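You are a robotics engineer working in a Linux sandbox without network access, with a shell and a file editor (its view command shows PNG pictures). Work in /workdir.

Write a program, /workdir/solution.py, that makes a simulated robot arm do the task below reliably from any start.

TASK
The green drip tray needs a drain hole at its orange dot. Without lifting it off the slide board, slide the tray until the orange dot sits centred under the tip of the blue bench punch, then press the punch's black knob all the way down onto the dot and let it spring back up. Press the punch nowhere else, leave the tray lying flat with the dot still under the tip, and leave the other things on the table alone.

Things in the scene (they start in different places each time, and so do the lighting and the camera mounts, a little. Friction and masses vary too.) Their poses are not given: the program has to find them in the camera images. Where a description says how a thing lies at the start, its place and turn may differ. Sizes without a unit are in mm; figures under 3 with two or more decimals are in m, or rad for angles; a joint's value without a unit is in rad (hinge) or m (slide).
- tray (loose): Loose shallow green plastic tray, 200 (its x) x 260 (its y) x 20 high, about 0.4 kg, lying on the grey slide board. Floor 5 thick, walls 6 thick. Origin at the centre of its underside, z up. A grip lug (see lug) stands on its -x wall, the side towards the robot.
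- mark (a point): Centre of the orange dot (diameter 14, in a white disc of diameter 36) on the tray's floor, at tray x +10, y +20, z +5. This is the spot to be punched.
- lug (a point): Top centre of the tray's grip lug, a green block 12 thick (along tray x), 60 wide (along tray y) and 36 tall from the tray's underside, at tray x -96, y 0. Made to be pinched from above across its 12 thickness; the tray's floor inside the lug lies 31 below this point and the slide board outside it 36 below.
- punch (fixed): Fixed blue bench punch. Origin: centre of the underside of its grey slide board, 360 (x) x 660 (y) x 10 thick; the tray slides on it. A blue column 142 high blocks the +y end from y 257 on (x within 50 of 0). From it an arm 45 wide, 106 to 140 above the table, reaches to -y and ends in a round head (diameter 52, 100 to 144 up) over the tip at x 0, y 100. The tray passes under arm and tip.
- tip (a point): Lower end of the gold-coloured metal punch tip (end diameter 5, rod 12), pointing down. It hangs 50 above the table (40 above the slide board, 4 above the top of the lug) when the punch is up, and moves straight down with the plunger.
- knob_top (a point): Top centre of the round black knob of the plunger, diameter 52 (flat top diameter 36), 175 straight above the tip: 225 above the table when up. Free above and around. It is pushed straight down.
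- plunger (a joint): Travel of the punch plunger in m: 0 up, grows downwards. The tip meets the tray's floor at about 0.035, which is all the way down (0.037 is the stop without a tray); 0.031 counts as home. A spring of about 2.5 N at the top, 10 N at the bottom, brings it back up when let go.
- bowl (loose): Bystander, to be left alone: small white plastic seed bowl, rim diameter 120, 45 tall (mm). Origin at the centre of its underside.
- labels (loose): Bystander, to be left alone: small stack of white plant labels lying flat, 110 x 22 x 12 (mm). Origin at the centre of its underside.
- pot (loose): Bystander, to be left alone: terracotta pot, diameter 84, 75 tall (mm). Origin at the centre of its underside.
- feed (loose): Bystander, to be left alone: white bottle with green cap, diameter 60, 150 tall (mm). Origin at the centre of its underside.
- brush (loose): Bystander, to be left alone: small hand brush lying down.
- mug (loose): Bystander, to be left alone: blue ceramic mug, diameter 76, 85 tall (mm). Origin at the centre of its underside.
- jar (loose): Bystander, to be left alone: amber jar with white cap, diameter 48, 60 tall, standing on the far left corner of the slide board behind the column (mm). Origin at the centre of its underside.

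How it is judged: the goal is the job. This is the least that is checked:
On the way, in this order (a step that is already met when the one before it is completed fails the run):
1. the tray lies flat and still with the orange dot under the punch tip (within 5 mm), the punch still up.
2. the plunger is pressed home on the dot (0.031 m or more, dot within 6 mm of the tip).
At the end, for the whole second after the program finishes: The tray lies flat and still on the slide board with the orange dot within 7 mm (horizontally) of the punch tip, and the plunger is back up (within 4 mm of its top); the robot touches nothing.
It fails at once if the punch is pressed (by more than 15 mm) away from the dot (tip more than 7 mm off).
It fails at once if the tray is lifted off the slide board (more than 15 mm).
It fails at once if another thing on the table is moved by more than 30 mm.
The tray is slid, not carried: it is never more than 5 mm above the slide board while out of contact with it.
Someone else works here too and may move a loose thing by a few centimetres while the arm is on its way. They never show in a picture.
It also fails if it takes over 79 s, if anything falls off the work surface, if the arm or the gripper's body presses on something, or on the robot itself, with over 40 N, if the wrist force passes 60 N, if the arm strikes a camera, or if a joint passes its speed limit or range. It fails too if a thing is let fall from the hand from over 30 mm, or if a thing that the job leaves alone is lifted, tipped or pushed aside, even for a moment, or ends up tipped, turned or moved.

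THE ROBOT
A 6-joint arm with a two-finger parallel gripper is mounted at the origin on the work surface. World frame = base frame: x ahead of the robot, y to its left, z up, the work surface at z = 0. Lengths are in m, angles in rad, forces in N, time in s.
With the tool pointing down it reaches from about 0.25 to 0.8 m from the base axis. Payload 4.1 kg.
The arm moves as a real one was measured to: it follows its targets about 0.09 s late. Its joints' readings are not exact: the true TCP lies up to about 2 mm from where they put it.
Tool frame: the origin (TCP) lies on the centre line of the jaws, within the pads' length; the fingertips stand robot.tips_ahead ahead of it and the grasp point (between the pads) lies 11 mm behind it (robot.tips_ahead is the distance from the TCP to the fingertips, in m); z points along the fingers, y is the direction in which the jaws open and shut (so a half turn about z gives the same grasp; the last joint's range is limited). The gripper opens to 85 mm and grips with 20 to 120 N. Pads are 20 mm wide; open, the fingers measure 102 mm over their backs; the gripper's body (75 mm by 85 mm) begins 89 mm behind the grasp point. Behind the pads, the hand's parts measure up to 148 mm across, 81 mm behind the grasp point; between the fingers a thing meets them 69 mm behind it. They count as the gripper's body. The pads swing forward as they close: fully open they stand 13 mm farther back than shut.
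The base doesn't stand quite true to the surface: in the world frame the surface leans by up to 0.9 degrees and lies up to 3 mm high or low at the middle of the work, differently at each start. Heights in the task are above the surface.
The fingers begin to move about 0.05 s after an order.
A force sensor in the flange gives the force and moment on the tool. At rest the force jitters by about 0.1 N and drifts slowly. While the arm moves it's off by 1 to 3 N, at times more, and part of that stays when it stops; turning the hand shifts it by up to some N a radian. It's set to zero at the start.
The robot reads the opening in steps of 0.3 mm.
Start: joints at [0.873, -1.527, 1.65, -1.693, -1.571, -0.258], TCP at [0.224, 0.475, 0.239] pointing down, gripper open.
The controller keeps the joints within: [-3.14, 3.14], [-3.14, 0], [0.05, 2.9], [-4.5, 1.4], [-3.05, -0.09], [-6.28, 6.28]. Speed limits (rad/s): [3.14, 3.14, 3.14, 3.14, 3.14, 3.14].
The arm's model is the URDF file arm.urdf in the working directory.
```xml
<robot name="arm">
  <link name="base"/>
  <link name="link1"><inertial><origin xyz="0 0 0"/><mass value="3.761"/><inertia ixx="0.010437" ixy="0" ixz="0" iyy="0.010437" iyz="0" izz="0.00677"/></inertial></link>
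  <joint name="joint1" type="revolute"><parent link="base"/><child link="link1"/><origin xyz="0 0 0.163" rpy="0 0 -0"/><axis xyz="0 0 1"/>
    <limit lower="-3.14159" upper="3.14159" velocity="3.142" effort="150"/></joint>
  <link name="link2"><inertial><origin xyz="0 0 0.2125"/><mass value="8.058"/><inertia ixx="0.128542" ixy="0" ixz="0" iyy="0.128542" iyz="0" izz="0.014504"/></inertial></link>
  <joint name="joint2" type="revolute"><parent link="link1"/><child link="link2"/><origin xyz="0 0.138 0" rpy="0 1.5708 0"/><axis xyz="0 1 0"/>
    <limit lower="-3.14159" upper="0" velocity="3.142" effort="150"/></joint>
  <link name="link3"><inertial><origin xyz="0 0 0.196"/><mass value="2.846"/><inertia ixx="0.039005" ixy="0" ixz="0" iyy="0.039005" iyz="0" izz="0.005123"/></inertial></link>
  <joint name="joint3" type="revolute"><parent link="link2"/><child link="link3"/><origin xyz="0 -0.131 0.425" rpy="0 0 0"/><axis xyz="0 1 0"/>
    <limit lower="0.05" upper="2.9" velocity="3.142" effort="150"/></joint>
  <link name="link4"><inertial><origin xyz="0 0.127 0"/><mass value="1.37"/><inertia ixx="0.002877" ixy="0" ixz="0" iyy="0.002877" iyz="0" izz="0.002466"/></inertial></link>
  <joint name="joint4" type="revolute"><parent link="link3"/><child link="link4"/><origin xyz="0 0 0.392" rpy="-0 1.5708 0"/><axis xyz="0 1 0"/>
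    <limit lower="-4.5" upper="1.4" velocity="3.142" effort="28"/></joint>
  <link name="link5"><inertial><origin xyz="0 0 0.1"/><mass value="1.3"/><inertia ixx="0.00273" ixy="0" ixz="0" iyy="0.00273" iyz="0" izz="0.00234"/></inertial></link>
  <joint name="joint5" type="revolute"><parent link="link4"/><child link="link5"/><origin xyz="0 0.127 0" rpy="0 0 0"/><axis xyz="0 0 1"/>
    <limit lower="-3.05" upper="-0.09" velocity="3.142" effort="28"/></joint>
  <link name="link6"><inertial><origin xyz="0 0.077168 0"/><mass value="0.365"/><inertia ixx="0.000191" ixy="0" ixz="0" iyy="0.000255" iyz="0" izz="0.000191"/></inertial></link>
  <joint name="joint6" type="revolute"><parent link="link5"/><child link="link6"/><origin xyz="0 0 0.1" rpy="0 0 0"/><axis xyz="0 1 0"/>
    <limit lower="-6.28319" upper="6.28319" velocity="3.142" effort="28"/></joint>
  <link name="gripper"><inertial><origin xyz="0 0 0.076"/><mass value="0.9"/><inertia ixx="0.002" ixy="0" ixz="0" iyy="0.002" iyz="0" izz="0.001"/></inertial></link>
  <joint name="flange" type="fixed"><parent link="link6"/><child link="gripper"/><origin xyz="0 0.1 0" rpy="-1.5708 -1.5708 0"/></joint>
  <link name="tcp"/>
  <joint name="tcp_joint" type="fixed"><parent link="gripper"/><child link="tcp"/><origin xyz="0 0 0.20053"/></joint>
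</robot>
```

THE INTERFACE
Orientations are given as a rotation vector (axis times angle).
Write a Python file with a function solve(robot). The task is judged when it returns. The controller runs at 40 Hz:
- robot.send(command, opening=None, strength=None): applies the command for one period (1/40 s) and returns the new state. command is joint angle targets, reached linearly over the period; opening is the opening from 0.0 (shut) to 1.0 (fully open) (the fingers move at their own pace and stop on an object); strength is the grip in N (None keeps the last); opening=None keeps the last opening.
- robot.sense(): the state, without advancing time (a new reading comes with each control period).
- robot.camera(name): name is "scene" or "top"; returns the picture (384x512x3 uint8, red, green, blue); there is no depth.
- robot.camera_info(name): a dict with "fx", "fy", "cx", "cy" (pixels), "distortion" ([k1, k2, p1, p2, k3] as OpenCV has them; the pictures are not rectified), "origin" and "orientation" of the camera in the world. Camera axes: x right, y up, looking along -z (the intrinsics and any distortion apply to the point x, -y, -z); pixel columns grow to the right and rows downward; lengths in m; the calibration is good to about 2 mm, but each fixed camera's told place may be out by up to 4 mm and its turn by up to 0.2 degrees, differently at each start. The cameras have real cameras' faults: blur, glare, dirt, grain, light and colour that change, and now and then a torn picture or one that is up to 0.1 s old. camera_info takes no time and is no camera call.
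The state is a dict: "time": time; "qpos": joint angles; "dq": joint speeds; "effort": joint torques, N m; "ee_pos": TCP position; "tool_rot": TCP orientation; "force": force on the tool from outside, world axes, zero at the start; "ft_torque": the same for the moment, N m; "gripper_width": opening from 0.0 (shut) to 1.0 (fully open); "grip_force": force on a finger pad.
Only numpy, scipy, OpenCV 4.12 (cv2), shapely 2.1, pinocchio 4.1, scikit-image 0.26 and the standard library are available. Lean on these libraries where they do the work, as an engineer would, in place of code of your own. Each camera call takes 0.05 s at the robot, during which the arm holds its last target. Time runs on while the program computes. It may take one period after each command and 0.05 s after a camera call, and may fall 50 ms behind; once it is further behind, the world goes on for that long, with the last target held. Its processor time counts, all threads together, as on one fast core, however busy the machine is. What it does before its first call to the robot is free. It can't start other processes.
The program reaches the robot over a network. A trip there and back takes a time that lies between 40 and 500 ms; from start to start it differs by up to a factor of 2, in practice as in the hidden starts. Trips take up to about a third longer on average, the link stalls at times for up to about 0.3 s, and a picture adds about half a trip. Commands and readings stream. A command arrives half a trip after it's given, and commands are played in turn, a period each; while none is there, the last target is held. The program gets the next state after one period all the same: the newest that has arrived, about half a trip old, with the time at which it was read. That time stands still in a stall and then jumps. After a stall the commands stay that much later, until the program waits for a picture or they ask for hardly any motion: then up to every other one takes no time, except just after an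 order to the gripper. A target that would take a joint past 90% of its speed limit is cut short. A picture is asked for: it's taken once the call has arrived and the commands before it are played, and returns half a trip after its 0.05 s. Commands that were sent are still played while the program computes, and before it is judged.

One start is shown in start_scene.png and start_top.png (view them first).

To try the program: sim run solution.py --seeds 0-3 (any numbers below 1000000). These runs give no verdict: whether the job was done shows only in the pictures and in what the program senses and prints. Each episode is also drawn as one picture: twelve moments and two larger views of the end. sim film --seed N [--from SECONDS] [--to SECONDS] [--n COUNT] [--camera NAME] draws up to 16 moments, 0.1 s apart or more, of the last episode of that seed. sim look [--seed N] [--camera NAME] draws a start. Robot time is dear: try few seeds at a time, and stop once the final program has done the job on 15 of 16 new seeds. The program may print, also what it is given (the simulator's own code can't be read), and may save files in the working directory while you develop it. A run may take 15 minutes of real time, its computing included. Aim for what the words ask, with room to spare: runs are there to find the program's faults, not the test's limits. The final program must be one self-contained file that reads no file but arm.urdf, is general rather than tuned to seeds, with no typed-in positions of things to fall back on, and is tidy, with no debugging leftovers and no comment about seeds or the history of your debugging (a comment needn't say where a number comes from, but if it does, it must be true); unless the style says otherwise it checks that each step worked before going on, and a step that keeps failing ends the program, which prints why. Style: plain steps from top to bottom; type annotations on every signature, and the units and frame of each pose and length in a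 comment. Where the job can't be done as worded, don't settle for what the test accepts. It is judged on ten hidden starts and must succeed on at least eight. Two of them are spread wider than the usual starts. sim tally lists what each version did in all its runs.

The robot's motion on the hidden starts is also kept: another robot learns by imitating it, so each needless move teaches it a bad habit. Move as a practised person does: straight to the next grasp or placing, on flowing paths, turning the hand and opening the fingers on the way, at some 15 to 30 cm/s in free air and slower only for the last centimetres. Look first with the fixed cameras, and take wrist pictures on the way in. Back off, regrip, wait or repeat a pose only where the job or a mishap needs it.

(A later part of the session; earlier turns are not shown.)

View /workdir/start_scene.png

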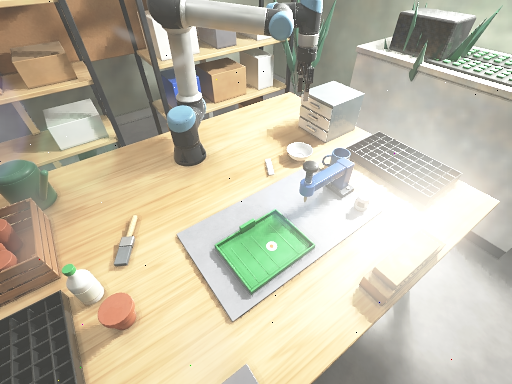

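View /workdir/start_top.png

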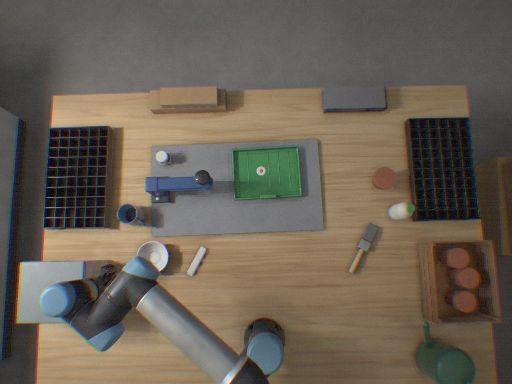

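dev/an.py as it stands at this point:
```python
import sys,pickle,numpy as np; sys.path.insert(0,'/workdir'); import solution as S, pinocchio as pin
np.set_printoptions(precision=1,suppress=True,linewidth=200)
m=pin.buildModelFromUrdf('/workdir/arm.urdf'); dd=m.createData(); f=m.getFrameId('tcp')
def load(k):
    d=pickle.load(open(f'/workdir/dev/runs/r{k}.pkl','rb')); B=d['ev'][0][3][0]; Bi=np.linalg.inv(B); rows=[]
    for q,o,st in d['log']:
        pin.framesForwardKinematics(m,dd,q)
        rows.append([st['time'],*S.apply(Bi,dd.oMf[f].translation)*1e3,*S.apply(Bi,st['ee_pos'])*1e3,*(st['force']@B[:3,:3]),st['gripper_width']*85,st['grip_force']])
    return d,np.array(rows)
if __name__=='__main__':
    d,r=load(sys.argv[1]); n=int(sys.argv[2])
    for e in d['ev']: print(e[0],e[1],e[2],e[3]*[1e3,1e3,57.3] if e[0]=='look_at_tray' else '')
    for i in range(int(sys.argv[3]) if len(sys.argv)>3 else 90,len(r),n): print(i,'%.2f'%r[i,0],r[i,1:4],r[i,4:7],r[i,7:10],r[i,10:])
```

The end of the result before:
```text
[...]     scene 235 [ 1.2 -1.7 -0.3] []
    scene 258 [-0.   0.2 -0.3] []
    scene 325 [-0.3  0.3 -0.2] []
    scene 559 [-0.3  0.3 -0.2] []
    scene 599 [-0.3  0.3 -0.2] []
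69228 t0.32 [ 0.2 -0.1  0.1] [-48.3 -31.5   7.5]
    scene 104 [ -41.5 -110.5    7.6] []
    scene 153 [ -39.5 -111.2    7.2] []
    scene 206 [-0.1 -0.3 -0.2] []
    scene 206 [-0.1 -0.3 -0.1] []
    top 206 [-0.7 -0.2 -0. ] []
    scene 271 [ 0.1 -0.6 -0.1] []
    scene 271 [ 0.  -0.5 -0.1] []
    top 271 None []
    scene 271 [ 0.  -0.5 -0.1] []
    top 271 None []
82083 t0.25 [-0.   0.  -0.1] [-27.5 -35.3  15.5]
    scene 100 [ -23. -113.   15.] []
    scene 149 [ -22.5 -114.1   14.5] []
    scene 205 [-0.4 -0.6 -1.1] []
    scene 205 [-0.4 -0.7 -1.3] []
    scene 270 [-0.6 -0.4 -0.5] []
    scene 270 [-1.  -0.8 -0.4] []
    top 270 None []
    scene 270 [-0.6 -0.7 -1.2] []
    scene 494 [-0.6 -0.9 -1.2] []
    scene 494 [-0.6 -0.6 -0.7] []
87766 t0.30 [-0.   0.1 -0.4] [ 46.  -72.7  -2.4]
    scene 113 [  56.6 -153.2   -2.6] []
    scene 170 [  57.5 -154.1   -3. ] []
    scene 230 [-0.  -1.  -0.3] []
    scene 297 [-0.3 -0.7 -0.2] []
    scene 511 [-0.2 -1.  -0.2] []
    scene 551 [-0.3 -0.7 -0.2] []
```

```bash
cd /workdir; cat solution.py dev/wrap.txt > dev/trial.py; for s in 126 118 200-205; do sim run dev/trial.py --seeds $s; done
```

```text
seed 126: ran (13.97 s, 0.28 s of it while the program computed)
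  peaks (forces smoothed over 0.04 s; joint_speed as a share of its limit): {'wrist_N': 23.91, 'joint_speed': 0.32}
  printed:
    Pressed home: 36.1 mm from the last free reading, 18 N.
    Done: the knob is up and the dot 0.8 mm from the tip.
    saved 69228
seed 126 drawn, picture: /workdir/pics/film_13_126.png
1 run
seed 118: ran (14.69 s, 0.27 s of it while the program computed)
  peaks (forces smoothed over 0.04 s; joint_speed as a share of its limit): {'wrist_N': 28.87, 'joint_speed': 0.32}
  printed:
    Pressed home: 36.3 mm from the last free reading, 18 N.
    Done: the knob is up and the dot 1.5 mm from the tip.
    saved 6279
seed 118 drawn, picture: /workdir/pics/film_14_118.png
1 run
seed 200: ran (15.02 s, 0.28 s of it while the program computed)
  peaks (forces smoothed over 0.04 s; joint_speed as a share of its limit): {'wrist_N': 24.43, 'joint_speed': 0.33}
  printed:
    Pressed home: 35.4 mm from the last free reading, 17 N.
    Done: the knob is up and the dot 0.5 mm from the tip.
    saved 98168
seed 201: ran (14.89 s, 0.28 s of it while the program computed)
  peaks (forces smoothed over 0.04 s; joint_speed as a share of its limit): {'wrist_N': 24.81, 'joint_speed': 0.3}
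  printed:
    Pressed home: 35.0 mm from the last free reading, 19 N.
    Done: the knob is up and the dot 0.4 mm from the tip.
    saved 16831
seed 202: ran (15.41 s, 0.29 s of it while the program computed)
  peaks (forces smoothed over 0.04 s; joint_speed as a share of its limit): {'wrist_N': 31.24, 'joint_speed': 0.35}
  printed:
    Pressed home: 35.7 mm from the last free reading, 17 N.
    Done: the knob is up and the dot 1.4 mm from the tip.
    saved 41122
seed 203: ran (14.96 s, 0.33 s of it while the program computed)
  peaks (forces smoothed over 0.04 s; joint_speed as a share of its limit): {'wrist_N': 23.3, 'joint_speed': 0.34}
  printed:
    Pressed home: 36.6 mm from the last free reading, 17 N.
    Done: the knob is up and the dot 0.6 mm from the tip.
    saved 28777
seed 204: ran (14.96 s, 0.31 s of it while the program computed)
  peaks (forces smoothed over 0.04 s; joint_speed as a share of its limit): {'wrist_N': 24.77, 'joint_speed': 0.32}
  printed:
    Pressed home: 35.9 mm from the last free reading, 18 N.
    Done: the knob is up and the dot 0.8 mm from the tip.
    saved 28797
seed 205: ran (14.94 s, 0.28 s of it while the program computed)
  peaks (forces smoothed over 0.04 s; joint_speed as a share of its limit): {'wrist_N': 23.79, 'joint_speed': 0.33}
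  printed:
    Pressed home: 36.2 mm from the last free reading, 17 N.
    Done: the knob is up and the dot 0.4 mm from the tip.
    saved 43906
seed 200 drawn, picture: /workdir/pics/film_20_200.png
seed 201 drawn, picture: /workdir/pics/film_20_201.png
seed 202 drawn, picture: /workdir/pics/film_20_202.png
seed 203 drawn, picture: /workdir/pics/film_20_203.png
seed 204 drawn, picture: /workdir/pics/film_20_204.png
seed 205 drawn, picture: /workdir/pics/film_20_205.png
6 run
```

```bash
cd /workdir; cat > dev/sm.py <<'E'
from an import *
import glob
for k in sys.argv[1:] or [f[6:-4] for f in sorted(glob.glob('runs/*'))]:
    d,r=load(k); ev={e[0]:e for e in d['ev']}; L=[e for e in d['ev'] if e[0]=='look_at_tray']; B,p0,_=d['ev'][0][3]
    a,b=ev['slide_tray'][1:3]; base=r[L[0][1]+2,7:10]; F=r[a:b+1,7:10]-base
    p=ev['press_knob']; seg=r[p[1]:p[2]]
    print(k,'pics',len(d['pics']),'looks',len(L),'moved',(L[0][3]-p0)[:2]*1e3,'pinch',(L[1][3]-L[0][3])[:2]*1e3,'Fz',np.array([F[0,2],F[:,2].min(),F[:,2].max(),F[-1,2]]),'Fxy %.1f'%np.hypot(*F[:,:2].T).max(),'bottom %.1f'%(seg[:,6].min()-198),'press %.1fs'%((p[2]-p[1])/40),'Fpre %.1f'%np.abs(r[L[0][1]+2:L[1][1]-3,7:10]-base).max())
E
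(cd dev; python3 sm.py)
cat > dev/fault.txt <<'E'

_sv=survey
def survey(robot):
    b,p,c=_sv(robot); return b,p+[0.025,-0.025,0.12],c
_sl=slide_tray; _n=[0]
def slide_tray(arm,cameras,place):
    p=_sl(arm,cameras,place); _n[0]+=1
    if _n[0]==1: arm.follow(curve(arm.tool,pose((-0.012,-0.02,0))@arm.tool,0.08))
    return p
E
cat solution.py dev/fault.txt dev/wrap.txt > dev/faulttrial.py; sim run dev/faulttrial.py --seeds 206
```

```text
16831 pics 8 looks 5 moved [0.4 0.1] pinch [ 0.8 -0.3] Fz [3.4 1.3 8.3 8.3] Fxy 3.6 bottom -2.5 press 2.4s Fpre 1.2
28777 pics 8 looks 5 moved [0.2 0.4] pinch [ 1.7 -1.2] Fz [ 2.3 -0.7  4.3  3.7] Fxy 3.7 bottom -1.1 press 3.2s Fpre 1.6
28797 pics 8 looks 5 moved [-0.   0.1] pinch [ 1.8 -0.4] Fz [2.2 0.8 4.4 4.2] Fxy 4.8 bottom -0.9 press 2.8s Fpre 1.4
39303 pics 8 looks 5 moved [-0.1  0.1] pinch [ 0.2 -0.3] Fz [ 2.8 -0.6  3.7  3.7] Fxy 4.2 bottom -0.3 press 2.5s Fpre 2.0
41122 pics 8 looks 5 moved [0.  0.1] pinch [ 0.3 -0.3] Fz [3.4 1.5 7.5 7.5] Fxy 3.8 bottom -1.4 press 2.5s Fpre 1.5
43906 pics 8 looks 5 moved [-0.2 -0. ] pinch [-0.6 -0.5] Fz [3.8 1.3 6.  5.7] Fxy 4.7 bottom -3.0 press 2.8s Fpre 1.8
62676 pics 8 looks 5 moved [0.  0.6] pinch [-3.1 -0.9] Fz [4.3 2.  6.9 6.9] Fxy 4.2 bottom 2.7 press 2.8s Fpre 1.6
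6279 pics 8 looks 5 moved [0.2 0.2] pinch [-2.2 -1. ] Fz [6.3 2.4 8.  8. ] Fxy 4.7 bottom -0.9 press 2.7s Fpre 2.2
67910 pics 9 looks 6 moved [0.1 0.1] pinch [-0.8  0.1] Fz [3.9 1.  4.6 1.6] Fxy 4.1 bottom -2.0 press 6.8s Fpre 1.9
69228 pics 8 looks 5 moved [-0.4 -0.1] pinch [ 1.2 -0.3] Fz [2.6 0.7 3.5 2.5] Fxy 4.8 bottom -2.6 press 2.9s Fpre 1.9
82083 pics 12 looks 5 moved [-0.1  0.5] pinch [ 0.1 -0.9] Fz [3.4 0.3 4.1 1.9] Fxy 3.8 bottom -2.8 press 5.6s Fpre 1.3
87766 pics 8 looks 5 moved [-0.4  0.4] pinch [ 0.8 -0.8] Fz [ 3.  -0.1  4.6  4.6] Fxy 3.6 bottom -0.3 press 6.3s Fpre 1.4
98168 pics 8 looks 5 moved [-0.1  0.1] pinch [-1.3 -0.1] Fz [3.4 0.6 4.  3.3] Fxy 3.6 bottom -0.9 press 2.7s Fpre 1.4
seed 206: ran (23.72 s, 0.37 s of it while the program computed)
  peaks (forces smoothed over 0.04 s; joint_speed as a share of its limit): {'wrist_N': 29.96, 'joint_speed': 0.35}
  printed:
    The tray has been moved; following it.
    The tray has shifted since it was let go; sliding it back.
    Pressed home: 36.4 mm from the last free reading, 17 N.
    Done: the knob is up and the dot 0.8 mm from the tip.
    saved 90128
seed 206 drawn, picture: /workdir/pics/film_21_206.png
1 run
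```

View /workdir/pics/film_21_206.png

```bash
cd /workdir; python3 dev/an.py 90128 7 100 | head -100; cat solution.py; awk 'length>100' solution.py
```

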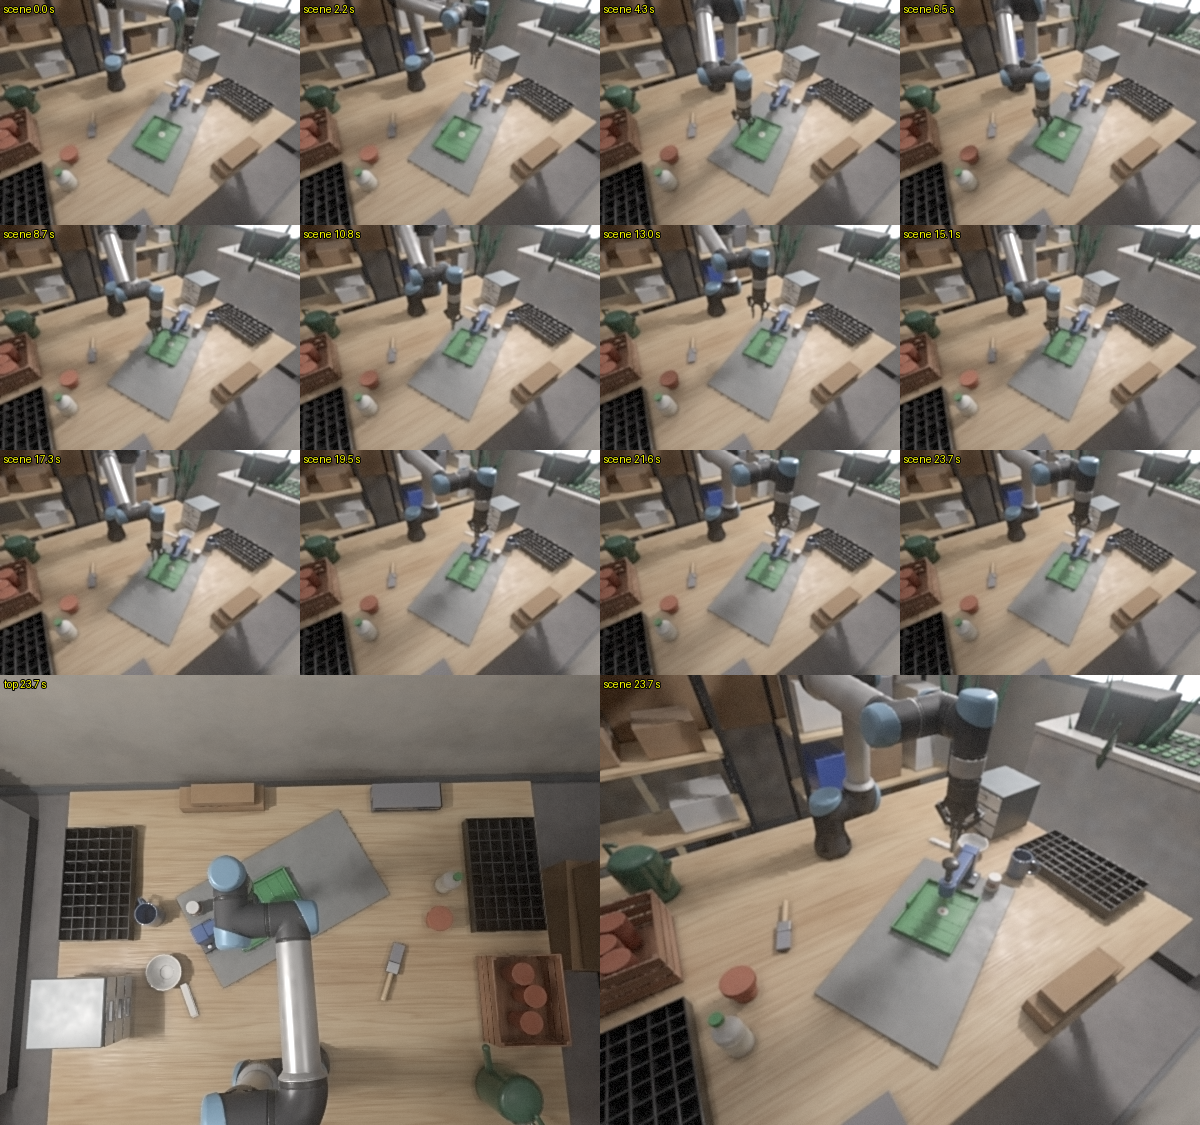

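```text
survey 0 0 
look_at_tray 115 115 [ -7.1 -70.5   0.1]
look_at_tray 136 136 [ -7.1 -70.4   0. ]
look_at_tray 185 185 [ -8.7 -70.7  -0.3]
grip_lug 0 186 
look_at_tray 243 243 [-9.8 79.3 -0.6]
slide_tray 186 268 
go_to_knob 268 333 
look_at_tray 333 333 [-21.5  60.7   0.3]
look_at_tray 384 384 [-21.5  60.8   0.2]
look_at_tray 433 433 [-23.1  60.1   0.1]
grip_lug 333 434 
look_at_tray 459 459 [-9.8 79.  -0.8]
slide_tray 434 459 
go_to_knob 459 524 
look_at_tray 524 524 [-9.7 79.5 -0.6]
press_knob 524 631 
look_at_tray 631 631 [-9.8 79.5 -0.9]
100 3.58 [ -79.1 -111.8  127.6] [-95.7 -32.7 186. ] [ 0.9  0.4 -1.8] [48.  0.]
107 3.75 [ -76.  -116.4   85.5] [-88.2 -77.  167.6] [ 1.  -0.5  2.9] [48.  0.]
114 3.92 [ -75.9 -116.5   76. ] [ -80.3 -107.9  135.4] [ 0.8 -1.5  1.2] [48.  0.]
121 4.65 [ -81.  -109.8   77.6] [ -75.9 -116.4   76. ] [-0.4 -1.3  0.4] [48.  0.]
128 4.83 [-100.5  -84.1   81.9] [ -75.9 -116.5   76. ] [-0.6 -1.4  1. ] [48.  0.]
135 5.02 [-103.1  -80.6   76. ] [ -79.  -112.6   76.9] [ 0.2 -2.7  0. ] [48.  0.]
142 5.66 [-103.1  -80.5   73.4] [-103.1  -80.6   76. ] [-0.1 -1.1  0.3] [48.  0.]
149 5.83 [-103.1  -80.5   61.7] [-103.1  -80.6   76. ] [ 0.3 -1.   0.4] [48.  0.]
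156 6.02 [-103.1  -80.5   48.3] [-103.   -80.6   73.9] [-0.7 -1.   0.3] [48.  0.]
163 6.19 [-103.1  -80.5   36.6] [-103.   -80.6   63.5] [-0.1 -1.4  1.2] [48.  0.]
170 6.38 [-103.1  -80.5   34. ] [-103.1  -80.5   49.5] [ 0.2 -0.4  0.2] [48.  0.]
177 6.53 [-103.1  -80.5   34. ] [-103.1  -80.4   38.9] [-0.4 -0.9 -1.2] [48.  0.]
184 6.70 [-103.1  -80.5   34. ] [-103.2  -80.4   34.1] [-0.  -1.1  0.2] [32.3  0. ]
191 7.34 [-103.1  -77.    34. ] [-102.9  -80.6   34.3] [-0.9 -0.1  4.5] [ 9.1 42.3]
198 7.56 [-103.3  -54.8   34. ] [-102.9  -80.6   34.3] [-0.6 -0.9  4.4] [ 9.1 42.3]
205 7.67 [-103.5  -27.1   34. ] [-103.   -78.9   34.3] [-0.2 -3.9  1.4] [ 9.1 42.1]
212 7.91 [-103.8    0.5   34. ] [-103.1  -58.9   34.3] [ 0.5 -5.   3.1] [ 9.1 42.1]
219 8.08 [-104.    28.2   34. ] [-103.3  -36.3   34.3] [-0.2 -2.8  3.9] [ 9.1 42.2]
226 8.26 [-104.2   55.5   34. ] [-103.5   -8.9   34.3] [-0.2 -3.4  1.5] [ 9.1 42.2]
233 8.40 [-104.3   69.3   34. ] [-103.6   13.5   34.3] [-1.4 -3.1  3.6] [ 9.1 42.3]
240 8.60 [-104.3   69.7   34. ] [-103.8   45.1   34.4] [-0.3 -4.2  3.5] [ 9.1 42.3]
247 9.23 [-104.9   68.9   34. ] [-104.    69.2   34.4] [-0.5 -3.2  5.5] [ 9.1 42.4]
254 9.40 [-109.9   60.6   34. ] [-104.    69.2   34.4] [-0.4 -3.3  5.5] [ 9.1 42.4]
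261 9.60 [-115.5   51.2   34. ] [-104.1   69.    34.4] [2.  0.1 5.9] [ 9.1 42.5]
268 9.76 [-116.3   49.7   34. ] [-107.3   63.9   34.4] [1.1 1.5 6.4] [ 9.1 42.5]
275 9.92 [-116.3   49.7   34. ] [-113.    54.5   34.4] [2.  1.7 6.1] [ 9.1 42.5]
282 10.09 [-116.3   49.7   43.5] [-115.8   49.9   34.4] [1.3 0.6 1.2] [ 9.9 34.3]
289 10.28 [-116.1   49.9   86.1] [-116.3   49.7   34. ] [-0.3 -0.9  0.1] [28.  0.]
296 10.44 [-113.7   51.3  134.7] [-116.6   49.9   38.6] [ 0.  -0.6 -1.1] [28.  0.]
303 10.62 [-104.2   56.8  182. ] [-116.3   49.9   72.8] [-0.6 -0.2 -0.2] [24.5  0. ]
310 10.80 [-82.1  69.4 223.2] [-114.2   50.7  123.5] [-1.3 -1.6  0.2] [0.3 0. ]
317 10.97 [-49.4  86.9 254.5] [-107.3   54.6  169.1] [-0.1 -2.6  3.6] [0. 0.]
324 10.97 [-10.1  99.8 257.5] [-107.3   54.6  169.1] [-0.1 -2.6  3.6] [0. 0.]
331 11.33 [ -0. 100. 248.] [-73.7  73.9 233.2] [-1.8 -2.2 -1.7] [0. 0.]
338 12.12 [ -4.4 100.  252. ] [  0. 100. 248.] [-0.  -0.9  0.8] [0. 0.]
345 12.28 [-40.2  96.2 257.2] [ -0. 100. 248.] [-0.6 -0.6  0.6] [0. 0.]
352 12.45 [-76.   85.2 227.8] [ -5.  100.  251.9] [ 0.9 -0.6 -0.5] [24.5  0. ]
359 12.65 [-101.6   73.   189.2] [-40.   95.6 256. ] [-1.4  0.1  1.3] [48.  0.]
366 12.83 [-118.8   60.6  146.2] [-74.   85.7 229.7] [-1.4 -0.5  2.6] [48.  0.]
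373 13.01 [-121.    51.2  100.4] [-99.2  73.9 192.7] [-0.3 -0.8 -0.5] [48.  0.]
380 13.18 [-117.5   50.3   76.7] [-117.1   61.6  150. ] [-1.4 -2.8  0.3] [48.  0.]
387 13.84 [-117.4   50.4   75.6] [-117.5   50.3   76. ] [-0.1 -0.6  0.4] [48.  0.]
394 13.99 [-117.4   50.5   67.4] [-117.4   50.2   76. ] [-0.3 -0.6  0.2] [48.  0.]
401 14.18 [-117.4   50.5   54.1] [-117.4   50.3   75.7] [ 0.2 -0.9  0.2] [48.  0.]
408 14.36 [-117.4   50.5   40.9] [-117.4   50.4   69.7] [-0.1 -0.8 -0.4] [48.  0.]
415 14.54 [-117.4   50.5   34.2] [-117.4   50.4   57.2] [-0.  -0.7  0.1] [48.  0.]
422 14.71 [-117.4   50.5   34. ] [-117.4   50.5   44.5] [-0.7 -1.6 -0.4] [48.  0.]
429 14.87 [-117.4   50.5   34. ] [-117.5   50.5   35.7] [-0.  -1.5  0.3] [46.7  0. ]
436 15.56 [-117.2   50.8   34. ] [-117.2   50.4   34.3] [-1.6 -0.2  5.8] [ 9.3 42.3]
443 15.75 [-110.1   61.6   34. ] [-117.2   50.3   34.3] [-1.4 -0.3  6. ] [ 9.3 42.3]
450 15.91 [-104.4   70.3   34. ] [-117.2   50.4   34.3] [-2.1 -0.7  6. ] [ 9.3 42.3]
457 16.10 [-104.4   70.4   34. ] [-113.1   56.4   34.3] [-1.5 -3.3  4.4] [ 9.3 42.2]
464 16.69 [-104.4   70.4   34. ] [-104.2   70.    34.3] [-1.7 -2.8  4.7] [ 9.3 42.2]
471 16.84 [-104.4   70.4   37.5] [-104.2   70.    34.3] [-1.5 -2.4  4.5] [ 9.3 42.2]
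478 17.04 [-104.7   70.5   71.9] [-104.4   70.4   34. ] [-0.1 -0.5 -0.2] [28.  0.]
485 17.23 [-105.6   71.   119.9] [-104.7   70.6   39.3] [-1.4 -0.7 -1. ] [28.  0.]
492 17.38 [-104.    73.2  168. ] [-104.7   70.5   61.8] [ 0.3  0.6 -1.5] [28.  0.]
499 17.55 [-92.   79.8 213.8] [-105.2   70.6  104.2] [-0.9 -1.5 -0.2] [7.2 0. ]
506 17.71 [-63.1  90.5 250.2] [-104.9   71.9  147.8] [0.7 1.  1.1] [0. 0.]
513 17.90 [-20.1  99.4 262.1] [-97.   77.1 199.4] [-0.1  0.2  0.9] [0. 0.]
520 18.04 [ -0.5 100.  248.5] [-79.3  84.6 232.9] [-1.2 -0.6  1.2] [0. 0.]
527 18.75 [ -0.  100.  246.9] [ -0. 100. 248.] [-0.1 -0.8  0.2] [0. 0.]
534 18.91 [ -0.  100.  238.2] [  0. 100. 248.] [-0.  -0.7 -0.2] [0. 0.]
541 19.08 [ -0.  100.  227.7] [  0.1 100.  247.4] [ 0.7 -0.6  0.5] [0. 0.]
548 19.23 [ -0.  100.  217.2] [  0.  100.  242.4] [ 0.2 -1.2  0.5] [0. 0.]
555 19.43 [ -0.  100.  206.7] [  0.1  99.9 230.8] [-1.4 -0.5  4. ] [-0.   1.8]
562 19.65 [ -0.  100.  199.1] [  0.1 100.  217.6] [-2.6  0.3  6.8] [-0.   3.3]
569 19.81 [ -0.  100.  197.9] [  0.1 100.  208.3] [-3.6  0.7  8.6] [-0.   4.3]
576 19.98 [ -0.  100.  197.7] [  0.1 100.  200.5] [-2.9  0.3 10.9] [-0.   5.1]
583 20.17 [ -0.  100.  196.8] [  0.2 100.  198.7] [-3.7  0.8 11.3] [-0.   5.2]
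590 20.34 [ -0.  100.  196.1] [  0.2 100.  198.4] [-3.5  0.3 11.3] [-0.   5.2]
597 20.51 [ -0.  100.  196.2] [  0.3  99.9 198.1] [-7.2  2.  21.8] [ 0.  10.6]
604 20.66 [ -0.  100.  206.5] [  0.3  99.9 198. ] [-9.6  2.7 26.5] [ 0.  13.1]
611 20.87 [ -0.  100.  226.6] [  0.2 100.  198. ] [-7.8  2.2 20.3] [0.  9.9]
618 21.03 [ -0.  100.  246.9] [  0.1 100.  205.1] [-2.  -0.5  6.3] [0.  3.9]
625 21.20 [ -0.  100.  261.5] [  0.1 100.  223.2] [-1.6 -0.8  4.2] [0.  1.9]
"""Slide the drip tray until its dot is under the bench punch, then press the punch.

Lengths are in m, angles in rad, forces in N, times in s. A pose is a 4x4 matrix. Frames:
  world  the robot's base
  board  centre of the slide board's underside, +y towards the punch's column, z up
  tray   centre of the tray's underside, lug on the -x wall, z up
  tool   the TCP, z along the fingers, y the way the jaws open
"""
from dataclasses import dataclass, replace
from itertools import product
from typing import Any

import cv2
import numpy as np
import pinocchio as pin
import shapely
from scipy.interpolate import BPoly
from scipy.ndimage import gaussian_filter1d, map_coordinates
from scipy.optimize import least_squares
from scipy.spatial.transform import Rotation, Slerp

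Array = np.ndarray
cv2.setNumThreads(1)


class StepFailed(Exception):
    """A step of the job did not work; the message says why."""


# ---------------------------------------------------------------- geometry

def pose(position: Any = (0, 0, 0), rotvec: Any = (0, 0, 0)) -> Array:
    """Pose from a position (m) and a rotation vector (rad), both in the parent frame."""
    matrix = np.eye(4)
    matrix[:3, :3] = pin.exp3(np.array(rotvec, float))
    matrix[:3, 3] = position
    return matrix


def apply(frame: Array, points: Array) -> Array:
    """Points (m) given in `frame`, expressed in that frame's parent."""
    return points @ frame[:3, :3].T + frame[:3, 3]


def box(xs: tuple[float, float], ys: tuple[float, float], zs: tuple[float, float]) -> Array:
    """Corners of a box from its extents (m, in the owner's frame)."""
    return np.array(list(product(xs, ys, zs)))


def lathe(centre: Array, profile: list[tuple[float, float]]) -> Array:
    """Points on rings of (radius, z) about the vertical through `centre` (m, owner's frame)."""
    turn = np.linspace(0, 2 * np.pi, 32, endpoint=False)
    return np.array([(centre[0] + r * np.cos(a), centre[1] + r * np.sin(a), z)
                     for r, z in profile for a in turn])


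# The punch: m, board frame. Solids are the convex hulls of their points.
BOARD_TOP = 0.010
TIP = np.array([0.0, 0.100, 0.050])
KNOB_TOP = np.array([0.0, 0.100, 0.225])
STROKE = 0.035  # plunger travel from up to the tray's floor
BOARD = box((-0.180, 0.180), (-0.330, 0.330), (0.0, BOARD_TOP))
KNOB = lathe(TIP, [(0.018, 0.225), (0.023, 0.220), (0.026, 0.213), (0.025, 0.208), (0.020, 0.203)])
SPRING = lathe(TIP, [(0.012, 0.144), (0.012, 0.206)])
HEAD = lathe(TIP, [(0.026, 0.100), (0.026, 0.144)])
ROD = lathe(TIP, [(0.0025, TIP[2]), (0.006, 0.062), (0.006, 0.100)])
BEAM = box((-0.0225, 0.0225), (0.100, 0.257), (0.106, 0.140))
COLUMN = box((-0.050, 0.050), (0.257, 0.330), (BOARD_TOP, 0.142))
PUNCH = [KNOB, SPRING, HEAD, ROD, BEAM, COLUMN]

# The tray: m, tray frame.
MARK = np.array([0.010, 0.020, 0.005])
LUG_TOP = np.array([-0.096, 0.0, 0.036])
LUG_THICKNESS = 0.012
TRAY = box((-0.100, 0.100), (-0.130, 0.130), (0.0, 0.020))
LUG = box((-0.102, -0.090), (-0.030, 0.030), (0.0, LUG_TOP[2]))
DISC = lathe(MARK, [(0.018, MARK[2])])
DOT = lathe(MARK, [(0.007, MARK[2])])


def tray_pose(place: Array) -> Array:
    """Tray pose in the board frame from its place there: x, y (m) and turn (rad)."""
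    return pose((place[0], place[1], BOARD_TOP), (0, 0, place[2]))


def dot_error(place: Array) -> float:
    """Distance (m) along the board from the dot to the tip, for a tray place (board frame)."""
    return float(np.linalg.norm((apply(tray_pose(place), MARK) - TIP)[:2]))


# ---------------------------------------------------------------- seeing

FRINGE = {"scene": 0.0, "top": 0.0054}  # red is magnified and blue shrunk by this share
CAMERA_SIGMA = np.repeat([0.0025, 0.002], 3)  # doubt in a told camera pose: m, rad
SURFACE_SIGMA = np.array([0.003, 0.009, 0.009])  # doubt in the surface's height (m) and lean (rad)
SWELL_SIGMA = 0.4  # px, how much larger or smaller blur may make a whole outline look
REACHES = (5.0, 2.5, 1.5)  # px to either side of an outline searched in each round of a fit


@dataclass(frozen=True)
class Thing:
    """Something whose outline is fitted to the pictures."""
    name: str
    solid: Array  # m, in the tray frame if on_tray, else in the board frame
    on_tray: bool
    reach: float  # px, the widest search that will not catch another edge
    sigma: float  # px, doubt in one edge point

    def frame(self, board: Array, place: Array) -> Array:
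        """World pose of the solid's frame, from the board's world pose and the tray's place."""
        return board @ tray_pose(place) if self.on_tray else board


THINGS = [Thing("board", BOARD, False, 5.0, 0.6), Thing("knob", KNOB, False, 5.0, 0.6),
          Thing("tray", TRAY, True, 5.0, 0.7), Thing("disc", DISC, True, 2.5, 0.35),
          Thing("dot", DOT, True, 1.5, 0.6)]


@dataclass(frozen=True)
class Camera:
    name: str
    lens: dict[str, Any]
    frame: Array  # pose in the world: x right, y up, looking along -z

    def project(self, points: Array) -> Array:
        """Pixels (column, row) of world points (m)."""
        local = (points - self.frame[:3, 3]) @ self.frame[:3, :3]
        x, y = local[:, 0] / -local[:, 2], local[:, 1] / local[:, 2]
        k1, k2, p1, p2, k3 = self.lens["distortion"]
        r2 = x * x + y * y
        radial = 1 + r2 * (k1 + r2 * (k2 + r2 * k3))
        u = x * radial + 2 * p1 * x * y + p2 * (r2 + 2 * x * x)
        v = y * radial + 2 * p2 * x * y + p1 * (r2 + 2 * y * y)
        return np.column_stack([self.lens["fx"] * u + self.lens["cx"],
                                self.lens["fy"] * v + self.lens["cy"]])


@dataclass(frozen=True)
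class Edges:
    """Points of a thing's outline, and where a picture shows them."""
    thing: Thing
    points: Array  # m, in the frame of the thing's solid
    normals: Array  # outward unit vectors in the picture
    pixels: Array
    sought: int  # how many points were looked for

    def misfit(self, camera: Camera, board: Array, place: Array) -> Array:
        """How far (px) the edges lie outside the thing, for a board pose (world) and tray place."""
        expected = camera.project(apply(self.thing.frame(board, place), self.points))
        return np.sum((self.pixels - expected) * self.normals, axis=1)

    def residuals(self, camera: Camera, board: Array, place: Array, swell: float) -> Array:
        """The misfits less `swell` (px), as least-squares residuals that discount strays."""
        misfit = self.misfit(camera, board, place) - swell
        return np.sign(misfit) * 0.5 * np.sqrt(np.log1p((misfit / 0.5) ** 2)) / self.thing.sigma

    def support(self, camera: Camera, board: Array, place: Array, swell: float) -> float:
        """Share of the outline that the picture confirms."""
        near = np.abs(self.misfit(camera, board, place) - swell) < 1.0
        return float(np.sum(near) / max(self.sought, 10))


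def take_picture(robot: Any, camera: Camera) -> dict[str, Array]:
    """One picture, as a map for each thing in which that thing stands out from its ground."""
    planes = []
    for plane, sign in zip(cv2.split(robot.camera(camera.name).astype(np.float32)), (1, 0, -1)):
        zoom = cv2.getRotationMatrix2D((255.5, 191.5), 0, 1 - sign * FRINGE[camera.name])
        plane = cv2.warpAffine(plane, zoom, plane.shape[::-1], borderMode=cv2.BORDER_REPLICATE)
        planes.append(cv2.GaussianBlur(plane, (0, 0), 0.5) + 10)
    red, green, blue = planes
    return {"board": np.log(blue / red),
            "tray": (2 * green - red - blue) / np.sqrt(255 * (red + green + blue)),
            "knob": -np.maximum(np.maximum(red, green), blue) / 255,
            "disc": (red + blue) / 255,
            "dot": (red - green) / 255}


def find_rectangle(image: Array, camera: Camera, plane: Array, span: tuple[float, float],
                   solid: Array, turns: Array) -> Array:
    """Rough place (x, y in m, turn in rad; `plane` frame) of a box that is bright in `image`.

    `plane` is a world pose; the search covers `span` (m) to either side of its origin.
    """
    cell, band = 0.006, 3  # m per cell of the plan view; cells compared across an edge
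    half = int(np.hypot(*span) / cell)
    size = 2 * half + 1
    rows, cols = np.mgrid[-half:half + 1, -half:half + 1] * cell
    grid = np.column_stack([cols.ravel(), rows.ravel(), np.full(cols.size, solid[:, 2].mean())])
< truncated lines 283-433 >
...        return fit
    raise StepFailed("the cameras do not show the punch and the tray")


# ---------------------------------------------------------------- moving

PERIOD = 0.025  # s
FULL_OPENING = 0.085  # m
AIR_SPEED = 0.28  # m/s
SLIDE_SPEED = 0.16  # m/s
NEAR_SPEED = 0.08  # m/s, for the last centimetres
TURN_SPEED = 1.0  # rad/s
RAMP = 0.35  # s to reach a path's speed
GRIP = 40.0  # N
BUMP = 30.0  # N, a change of force that no move should meet
FINGERS_DOWN = pose(rotvec=np.array([1, 1, 0]) * np.pi / np.sqrt(2))  # jaws along the parent's x

# The hand as boxes: extents in x, y and z (m, tool frame).
HAND = [((-0.014, 0.014), (-0.036, 0.036), (-0.045, 0.008)),   # fingers, half open
        ((-0.020, 0.020), (-0.072, 0.072), (-0.125, -0.045)),  # their linkage
        ((-0.038, 0.038), (-0.043, 0.043), (-0.200, -0.095)),  # body
        ((-0.060, 0.060), (-0.060, 0.060), (-0.360, -0.200))]  # wrist
# The punch as balls: centre and radius (m, board frame).
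PUNCH_BALLS = np.array([(0, TIP[1], z, 0.026) for z in np.linspace(0.10, 0.21, 12)]
                       + [(0, TIP[1], z, 0.008) for z in (0.055, 0.07)]
                       + [(0, y, 0.123, 0.028) for y in np.linspace(0.13, 0.27, 8)]
                       + [(0, 0.29, z, 0.060) for z in (0.03, 0.07, 0.11)])


def clearance(tools: Array) -> float:
    """Least gap (m) between the punch and the hand, over tool poses in the board frame."""
    centres = (PUNCH_BALLS[:, :3] - tools[:, None, :3, 3]) @ tools[:, :3, :3]
    extents = np.array(HAND)
    outside = centres[:, :, None] - np.clip(centres[:, :, None], extents[..., 0], extents[..., 1])
    return float(np.min(np.linalg.norm(outside, axis=-1) - PUNCH_BALLS[:, 3:]))


def curve(start: Array, goal: Array, speed: float, via: tuple[Array, ...] = ()) -> Array:
    """Tool poses, one a period, along a Bezier curve at `speed` (m/s); all in the board frame.

    `via` are the curve's inner control points (m). The hand turns on the way.
    """
    controls = np.array([start[:3, 3], *via, goal[:3, 3]])
    points = BPoly(controls[:, None], [0, 1])(np.linspace(0, 1, 200))
    along = np.append(0, np.cumsum(np.linalg.norm(np.diff(points, axis=0), axis=1)))
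    ends = Rotation.from_matrix([start[:3, :3], goal[:3, :3]])
    cruise = max(along[-1] / speed, (ends[0].inv() * ends[1]).magnitude() / TURN_SPEED, 0.1)
    pace = np.convolve(np.ones(int(np.ceil(cruise / PERIOD))), np.hanning(RAMP / PERIOD + 2)[1:-1])
    progress = np.minimum(np.cumsum(pace) / pace.sum(), 1.0)
    tools = np.tile(np.eye(4), (len(progress), 1, 1))
    tools[:, :3, :3] = Slerp([0, 1], ends)(progress).as_matrix()
    tools[:, :3, 3] = np.column_stack([np.interp(progress * along[-1], along, p) for p in points.T])
    return tools


def route(start: Array, goal: Array, speed: float, leave: Any = (0, 0, 0),
          arrive: Any = (0, 0, 0)) -> Array:
    """A curve that swings round the robot's side of the punch no wider than it has to.

    It sets off towards start + `leave` and comes in from goal + `arrive` (m, board frame).
    """
    margin = min(0.030, 0.8 * clearance(np.array([start, goal])))
    first, last = start[:3, 3] + leave, goal[:3, 3] + arrive
    for swing in np.arange(0, 0.4, 0.02):
        wide = np.array([-swing, 0, 0])
        tools = curve(start, goal, speed, (first, first + wide, last + wide, last))
        if clearance(tools) >= margin:
            return tools
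    raise StepFailed("there is no clear way round the punch")


class Arm:
    """The robot, commanded by tool poses in the board frame."""

    def __init__(self, robot: Any, model: pin.Model, board: Array) -> None:
        self.robot, self.model, self.data = robot, model, model.createData()
        self.board = board  # world pose
        self.tcp = model.getFrameId("tcp")
        self.state = robot.sense()
        self.joints = np.array(self.state["qpos"])  # the last targets
        self.tool = self.measured()  # the last commanded pose

    def measured(self) -> Array:
        """The tool's pose (board frame) in the newest reading."""
        return np.linalg.inv(self.board) @ pose(self.state["ee_pos"], self.state["tool_rot"])

    def force(self) -> Array:
        """Force on the tool (N, board axes) in the newest reading."""
        return self.state["force"] @ self.board[:3, :3]

    def width(self) -> float:
        """Gap between the pads (m) in the newest reading."""
        return self.state["gripper_width"] * FULL_OPENING

    def step(self, tool: Array, width: float | None = None) -> None:
        """Command a tool pose (board frame) and, if given, a gap (m) for one period."""
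        goal, joints = pin.SE3(self.board @ tool), self.joints.copy()
        for _ in range(10):
            pin.framesForwardKinematics(self.model, self.data, joints)
            error = pin.log6(self.data.oMf[self.tcp].actInv(goal)).vector
            if np.linalg.norm(error) < 1e-6:
                break
            jacobian = pin.computeFrameJacobian(self.model, self.data, joints, self.tcp)
            joints += np.linalg.solve(jacobian, error)
        else:
            raise StepFailed("the path leaves the arm's reach")
        self.joints, self.tool = joints, tool
        if width is None:
            self.state = self.robot.send(joints)
        else:
            self.state = self.robot.send(joints, width / FULL_OPENING, GRIP)

    def follow(self, tools: Array, width: float | None = None) -> None:
        """Run through tool poses (board frame), setting the gap (m) on the way. Stops on a bump."""
        before = self.force()
        for tool in tools:
            self.step(tool, width)
            width = None
            if np.linalg.norm(self.force() - before) > BUMP:
                raise StepFailed("the hand ran into something")

    def hold(self, seconds: float, width: float | None = None) -> None:
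        """Stay put, setting the gap (m) if given."""
        for _ in range(round(seconds / PERIOD)):
            self.step(self.tool, width)
            width = None


# ---------------------------------------------------------------- the job

GRASP = np.array([LUG_TOP[0], -0.010, 0.024])  # TCP on the lug (m, tray frame)
HOVER = 0.042  # m above the grasp, where the fingertips clear the lug
OPEN_WIDTH, RELEASE_WIDTH = 0.048, 0.028  # m between the pads
GOAL = np.array([*(TIP - MARK)[:2], 0.0])  # tray place (board frame): dot under the tip, square
CENTRED, PRESSABLE = 0.002, 0.0035  # m from dot to tip: to stop sliding, to go on and press
KNOB_GAP = 0.015  # m between fingertips and knob before the press
PRESS_SPEED = 0.06  # m/s
PRESS_LEAD = 0.0025  # m that the target may run ahead of the reading; the arm gives about 12 N/mm
HOME_FORCE = 17.0  # N, well above the spring's own force


def look_at_tray(arm: Arm, cameras: list[Camera], expected: Array) -> Array:
    """The tray's place now, sought first at the `expected` place (both in the board frame)."""
    hand = tuple(apply(arm.board @ arm.tool, box(*part)) for part in HAND)
    scene, top = cameras
    for camera in (scene, scene, top, scene, top):
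        picture = take_picture(arm.robot, camera)
        place = fit_tray(picture, camera, arm.board, expected, hand)
        if place is None:
            rough = find_tray(picture, camera, arm.board)
            place = fit_tray(picture, camera, arm.board, rough, hand)
        if place is not None:
            return place
    raise StepFailed("the cameras no longer show the tray")


def backed_off(grasp: Array) -> Array:
    """The tool pose HOVER higher than `grasp`, back along the fingers (tray or board frame)."""
    return grasp @ pose((0, 0, HOVER / grasp[2, 2]))


def choose_grasp(tool: Array, place: Array) -> Array:
    """Tool pose on the lug (tray frame), given the tool's pose and the tray's place (board frame).

    The hand leans away from the punch, about the jaws' axis, only if upright it would be too near.
    """
    tray = tray_pose(place)
    upright = max((FINGERS_DOWN @ pose(rotvec=(0, 0, turn)) for turn in (0, np.pi)),
                  key=lambda down: (tray @ down)[:3, 1] @ tool[:3, 1])
    grasps = [pose(GRASP, (lean, 0, 0)) @ upright for lean in np.radians([0, 10, 20, 30, 40])]
    gaps = [min(clearance(tray @ np.array([grasp, backed_off(grasp)])), 0.020) for grasp in grasps]
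    if max(gaps) < 0.005:
        raise StepFailed("the lug is too near the punch to be gripped")
    return grasps[int(np.argmax(gaps))]


def holds_lug(arm: Arm, place: Array) -> bool:
    """Whether the closing fingers have met the lug of the tray seen at `place` (board frame)."""
    for _ in range(round(1.0 / PERIOD)):
        arm.hold(PERIOD)
        if arm.state["grip_force"] > 0.8 * GRIP:
            offset = (np.linalg.inv(tray_pose(place)) @ arm.tool)[:2, 3] - LUG_TOP[:2]
            thick_enough = 0.5 < arm.width() / LUG_THICKNESS < 1.3  # the pads give a little
            return thick_enough and bool(np.all(np.abs(offset) < (0.010, 0.025)))
    return False


def grip_lug(arm: Arm, cameras: list[Camera], place: Array) -> Array:
    """Pinch the lug of the tray last seen at `place`; returns its place once held (board frame)."""
    for _ in range(5):
        grasp = choose_grasp(arm.tool, place)
        hover = backed_off(tray_pose(place) @ grasp)
        leave = (-0.03, 0, 0.03) if clearance(arm.tool[None]) < KNOB_GAP else (0, 0, 0)
        arrive = -0.2 * np.linalg.norm(hover[:3, 3] - arm.tool[:3, 3]) * hover[:3, 2]
        arm.follow(route(arm.tool, hover, AIR_SPEED, leave, arrive), OPEN_WIDTH)

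        # The tray may have been moved while the arm was on its way.
        place = look_at_tray(arm, cameras, place)
        target = tray_pose(place) @ grasp
        above = backed_off(target)[:3, 3]
        if np.linalg.norm(above - hover[:3, 3]) > 0.008:
            print("The tray has been moved; following it.")
            continue

        path = curve(arm.tool, target, NEAR_SPEED, (above, above))
        arm.follow(path[:-5])
        arm.follow(path[-5:], 0.0)
        arm.hold(0.35)
        place = look_at_tray(arm, cameras, place)  # the pinch shifts the tray a little
        if holds_lug(arm, place):
            return place
        print("The pinch missed the lug; trying again.")
        arm.hold(0.3, RELEASE_WIDTH)
        arm.follow(curve(arm.tool, backed_off(target), NEAR_SPEED))
    raise StepFailed("could not get hold of the lug")


def slide_tray(arm: Arm, cameras: list[Camera], place: Array) -> Array:
    """Slide the held tray from `place` to the punch; returns its new place (board frame)."""
    goal = tray_pose(GOAL) @ np.linalg.inv(tray_pose(place)) @ arm.tool
    path = route(arm.tool, goal, SLIDE_SPEED)
    for _ in range(4):
        arm.follow(path)
        arm.hold(0.15)  # the arm lags, and a picture may be a little old
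        place = look_at_tray(arm, cameras, GOAL)
        if dot_error(place) < CENTRED:
            return place
        if not holds_lug(arm, place):
            raise StepFailed("the lug slipped out of the fingers")
        shift = (TIP - apply(tray_pose(place), MARK)) * (1, 1, 0)
        path = curve(arm.tool, pose(shift) @ arm.tool, NEAR_SPEED)
    raise StepFailed("the dot will not stay under the tip")


def go_to_knob(arm: Arm) -> None:
    """Let go of the lug and bring the shut fingertips just above the knob."""
    arm.hold(0.2, RELEASE_WIDTH)
    turn = np.arctan2(arm.tool[1, 1], arm.tool[0, 1])
    above = pose(KNOB_TOP + (0, 0, KNOB_GAP + arm.robot.tips_ahead), (0, 0, turn)) @ FINGERS_DOWN
    path = route(arm.tool, above, AIR_SPEED, -0.17 * arm.tool[:3, 2], (-0.03, 0, 0.03))
    clear = int(np.argmax(path[:, 2, 3] > arm.tool[2, 3] + HOVER))
    arm.follow(path[:clear])
    arm.follow(path[clear:], 0.0)


def press_knob(arm: Arm) -> None:
    """Push the knob down until the tip bears on the tray, then rise clear of it.

    Readings come late, so the target goes briskly only as far as the stroke is known to be free.
    Beyond that it stays within PRESS_LEAD of the reading, which bounds the force.
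    Heights are the TCP's, in m in the board frame.
    """
    arm.hold(PERIOD)
    above, rest = arm.tool, arm.force()[2]
    seen_top = KNOB_TOP[2] + arm.robot.tips_ahead
    untouched, touched = above[2, 3], False  # the lowest reading before the knob is felt
    speed = 0.0
    for _ in range(round(10.0 / PERIOD)):
        height, push = arm.measured()[2, 3], arm.force()[2] - rest
        if push > HOME_FORCE or height < seen_top - STROKE - 0.012:
            break
        touched = touched or push > 2.5 or arm.state["grip_force"] > 0.6
        if not touched:
            untouched = height
        felt_top = untouched - 0.002 if touched else np.inf
        knob_top = np.clip(felt_top, seen_top - 0.006, seen_top + 0.003)
        lowest = min(knob_top - STROKE, height - PRESS_LEAD)
        speed = np.clip((arm.tool[2, 3] - lowest) / 0.1, 0, min(speed + 0.3 * PERIOD, PRESS_SPEED))
        arm.step(pose((0, 0, -speed * PERIOD)) @ arm.tool)
    arm.follow(curve(arm.tool, pose((0, 0, KNOB_GAP)) @ above, 1.5 * NEAR_SPEED))
    travel = untouched - height
    if push <= HOME_FORCE or travel < STROKE - 0.003:
        raise StepFailed(f"the plunger did not go home ({travel * 1000:.0f} mm, {push:.0f} N)")
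    print(f"Pressed home: {travel * 1000:.1f} mm from the last free reading, {push:.0f} N.")


def check_result(arm: Arm, cameras: list[Camera], place: Array) -> None:
    """See that the knob is back up and the tray still at `place` (board frame)."""
    place = look_at_tray(arm, cameras, place)
    if dot_error(place) > 0.005:
        raise StepFailed("the tray moved during the press")
    scene, knob = cameras[0], next(thing for thing in THINGS if thing.name == "knob")
    for _ in range(3):
        edges = find_edges(knob, take_picture(arm.robot, scene), scene, arm.board, place, 2.5)
        if edges.support(scene, arm.board, place, 0.0) > 0.5:
            print(f"Done: the knob is up and the dot {dot_error(place) * 1000:.1f} mm from the tip.")
            return
    raise StepFailed("the knob is not seen back up")


def solve(robot: Any) -> None:
    model = pin.buildModelFromUrdf("arm.urdf")
    try:
        board, place, cameras = survey(robot)
        arm = Arm(robot, model, board)
        for _ in range(3):
            place = grip_lug(arm, cameras, place)
            place = slide_tray(arm, cameras, place)
            go_to_knob(arm)
            place = look_at_tray(arm, cameras, place)
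            if dot_error(place) < PRESSABLE:
                break
            print("The tray has shifted since it was let go; sliding it back.")
        else:
            raise StepFailed("the tray keeps shifting after it is let go")
        press_knob(arm)
        check_result(arm, cameras, place)
    except StepFailed as failure:
        print(f"Stopped: {failure}.")
            print(f"Done: the knob is up and the dot {dot_error(place) * 1000:.1f} mm from the tip.")
```

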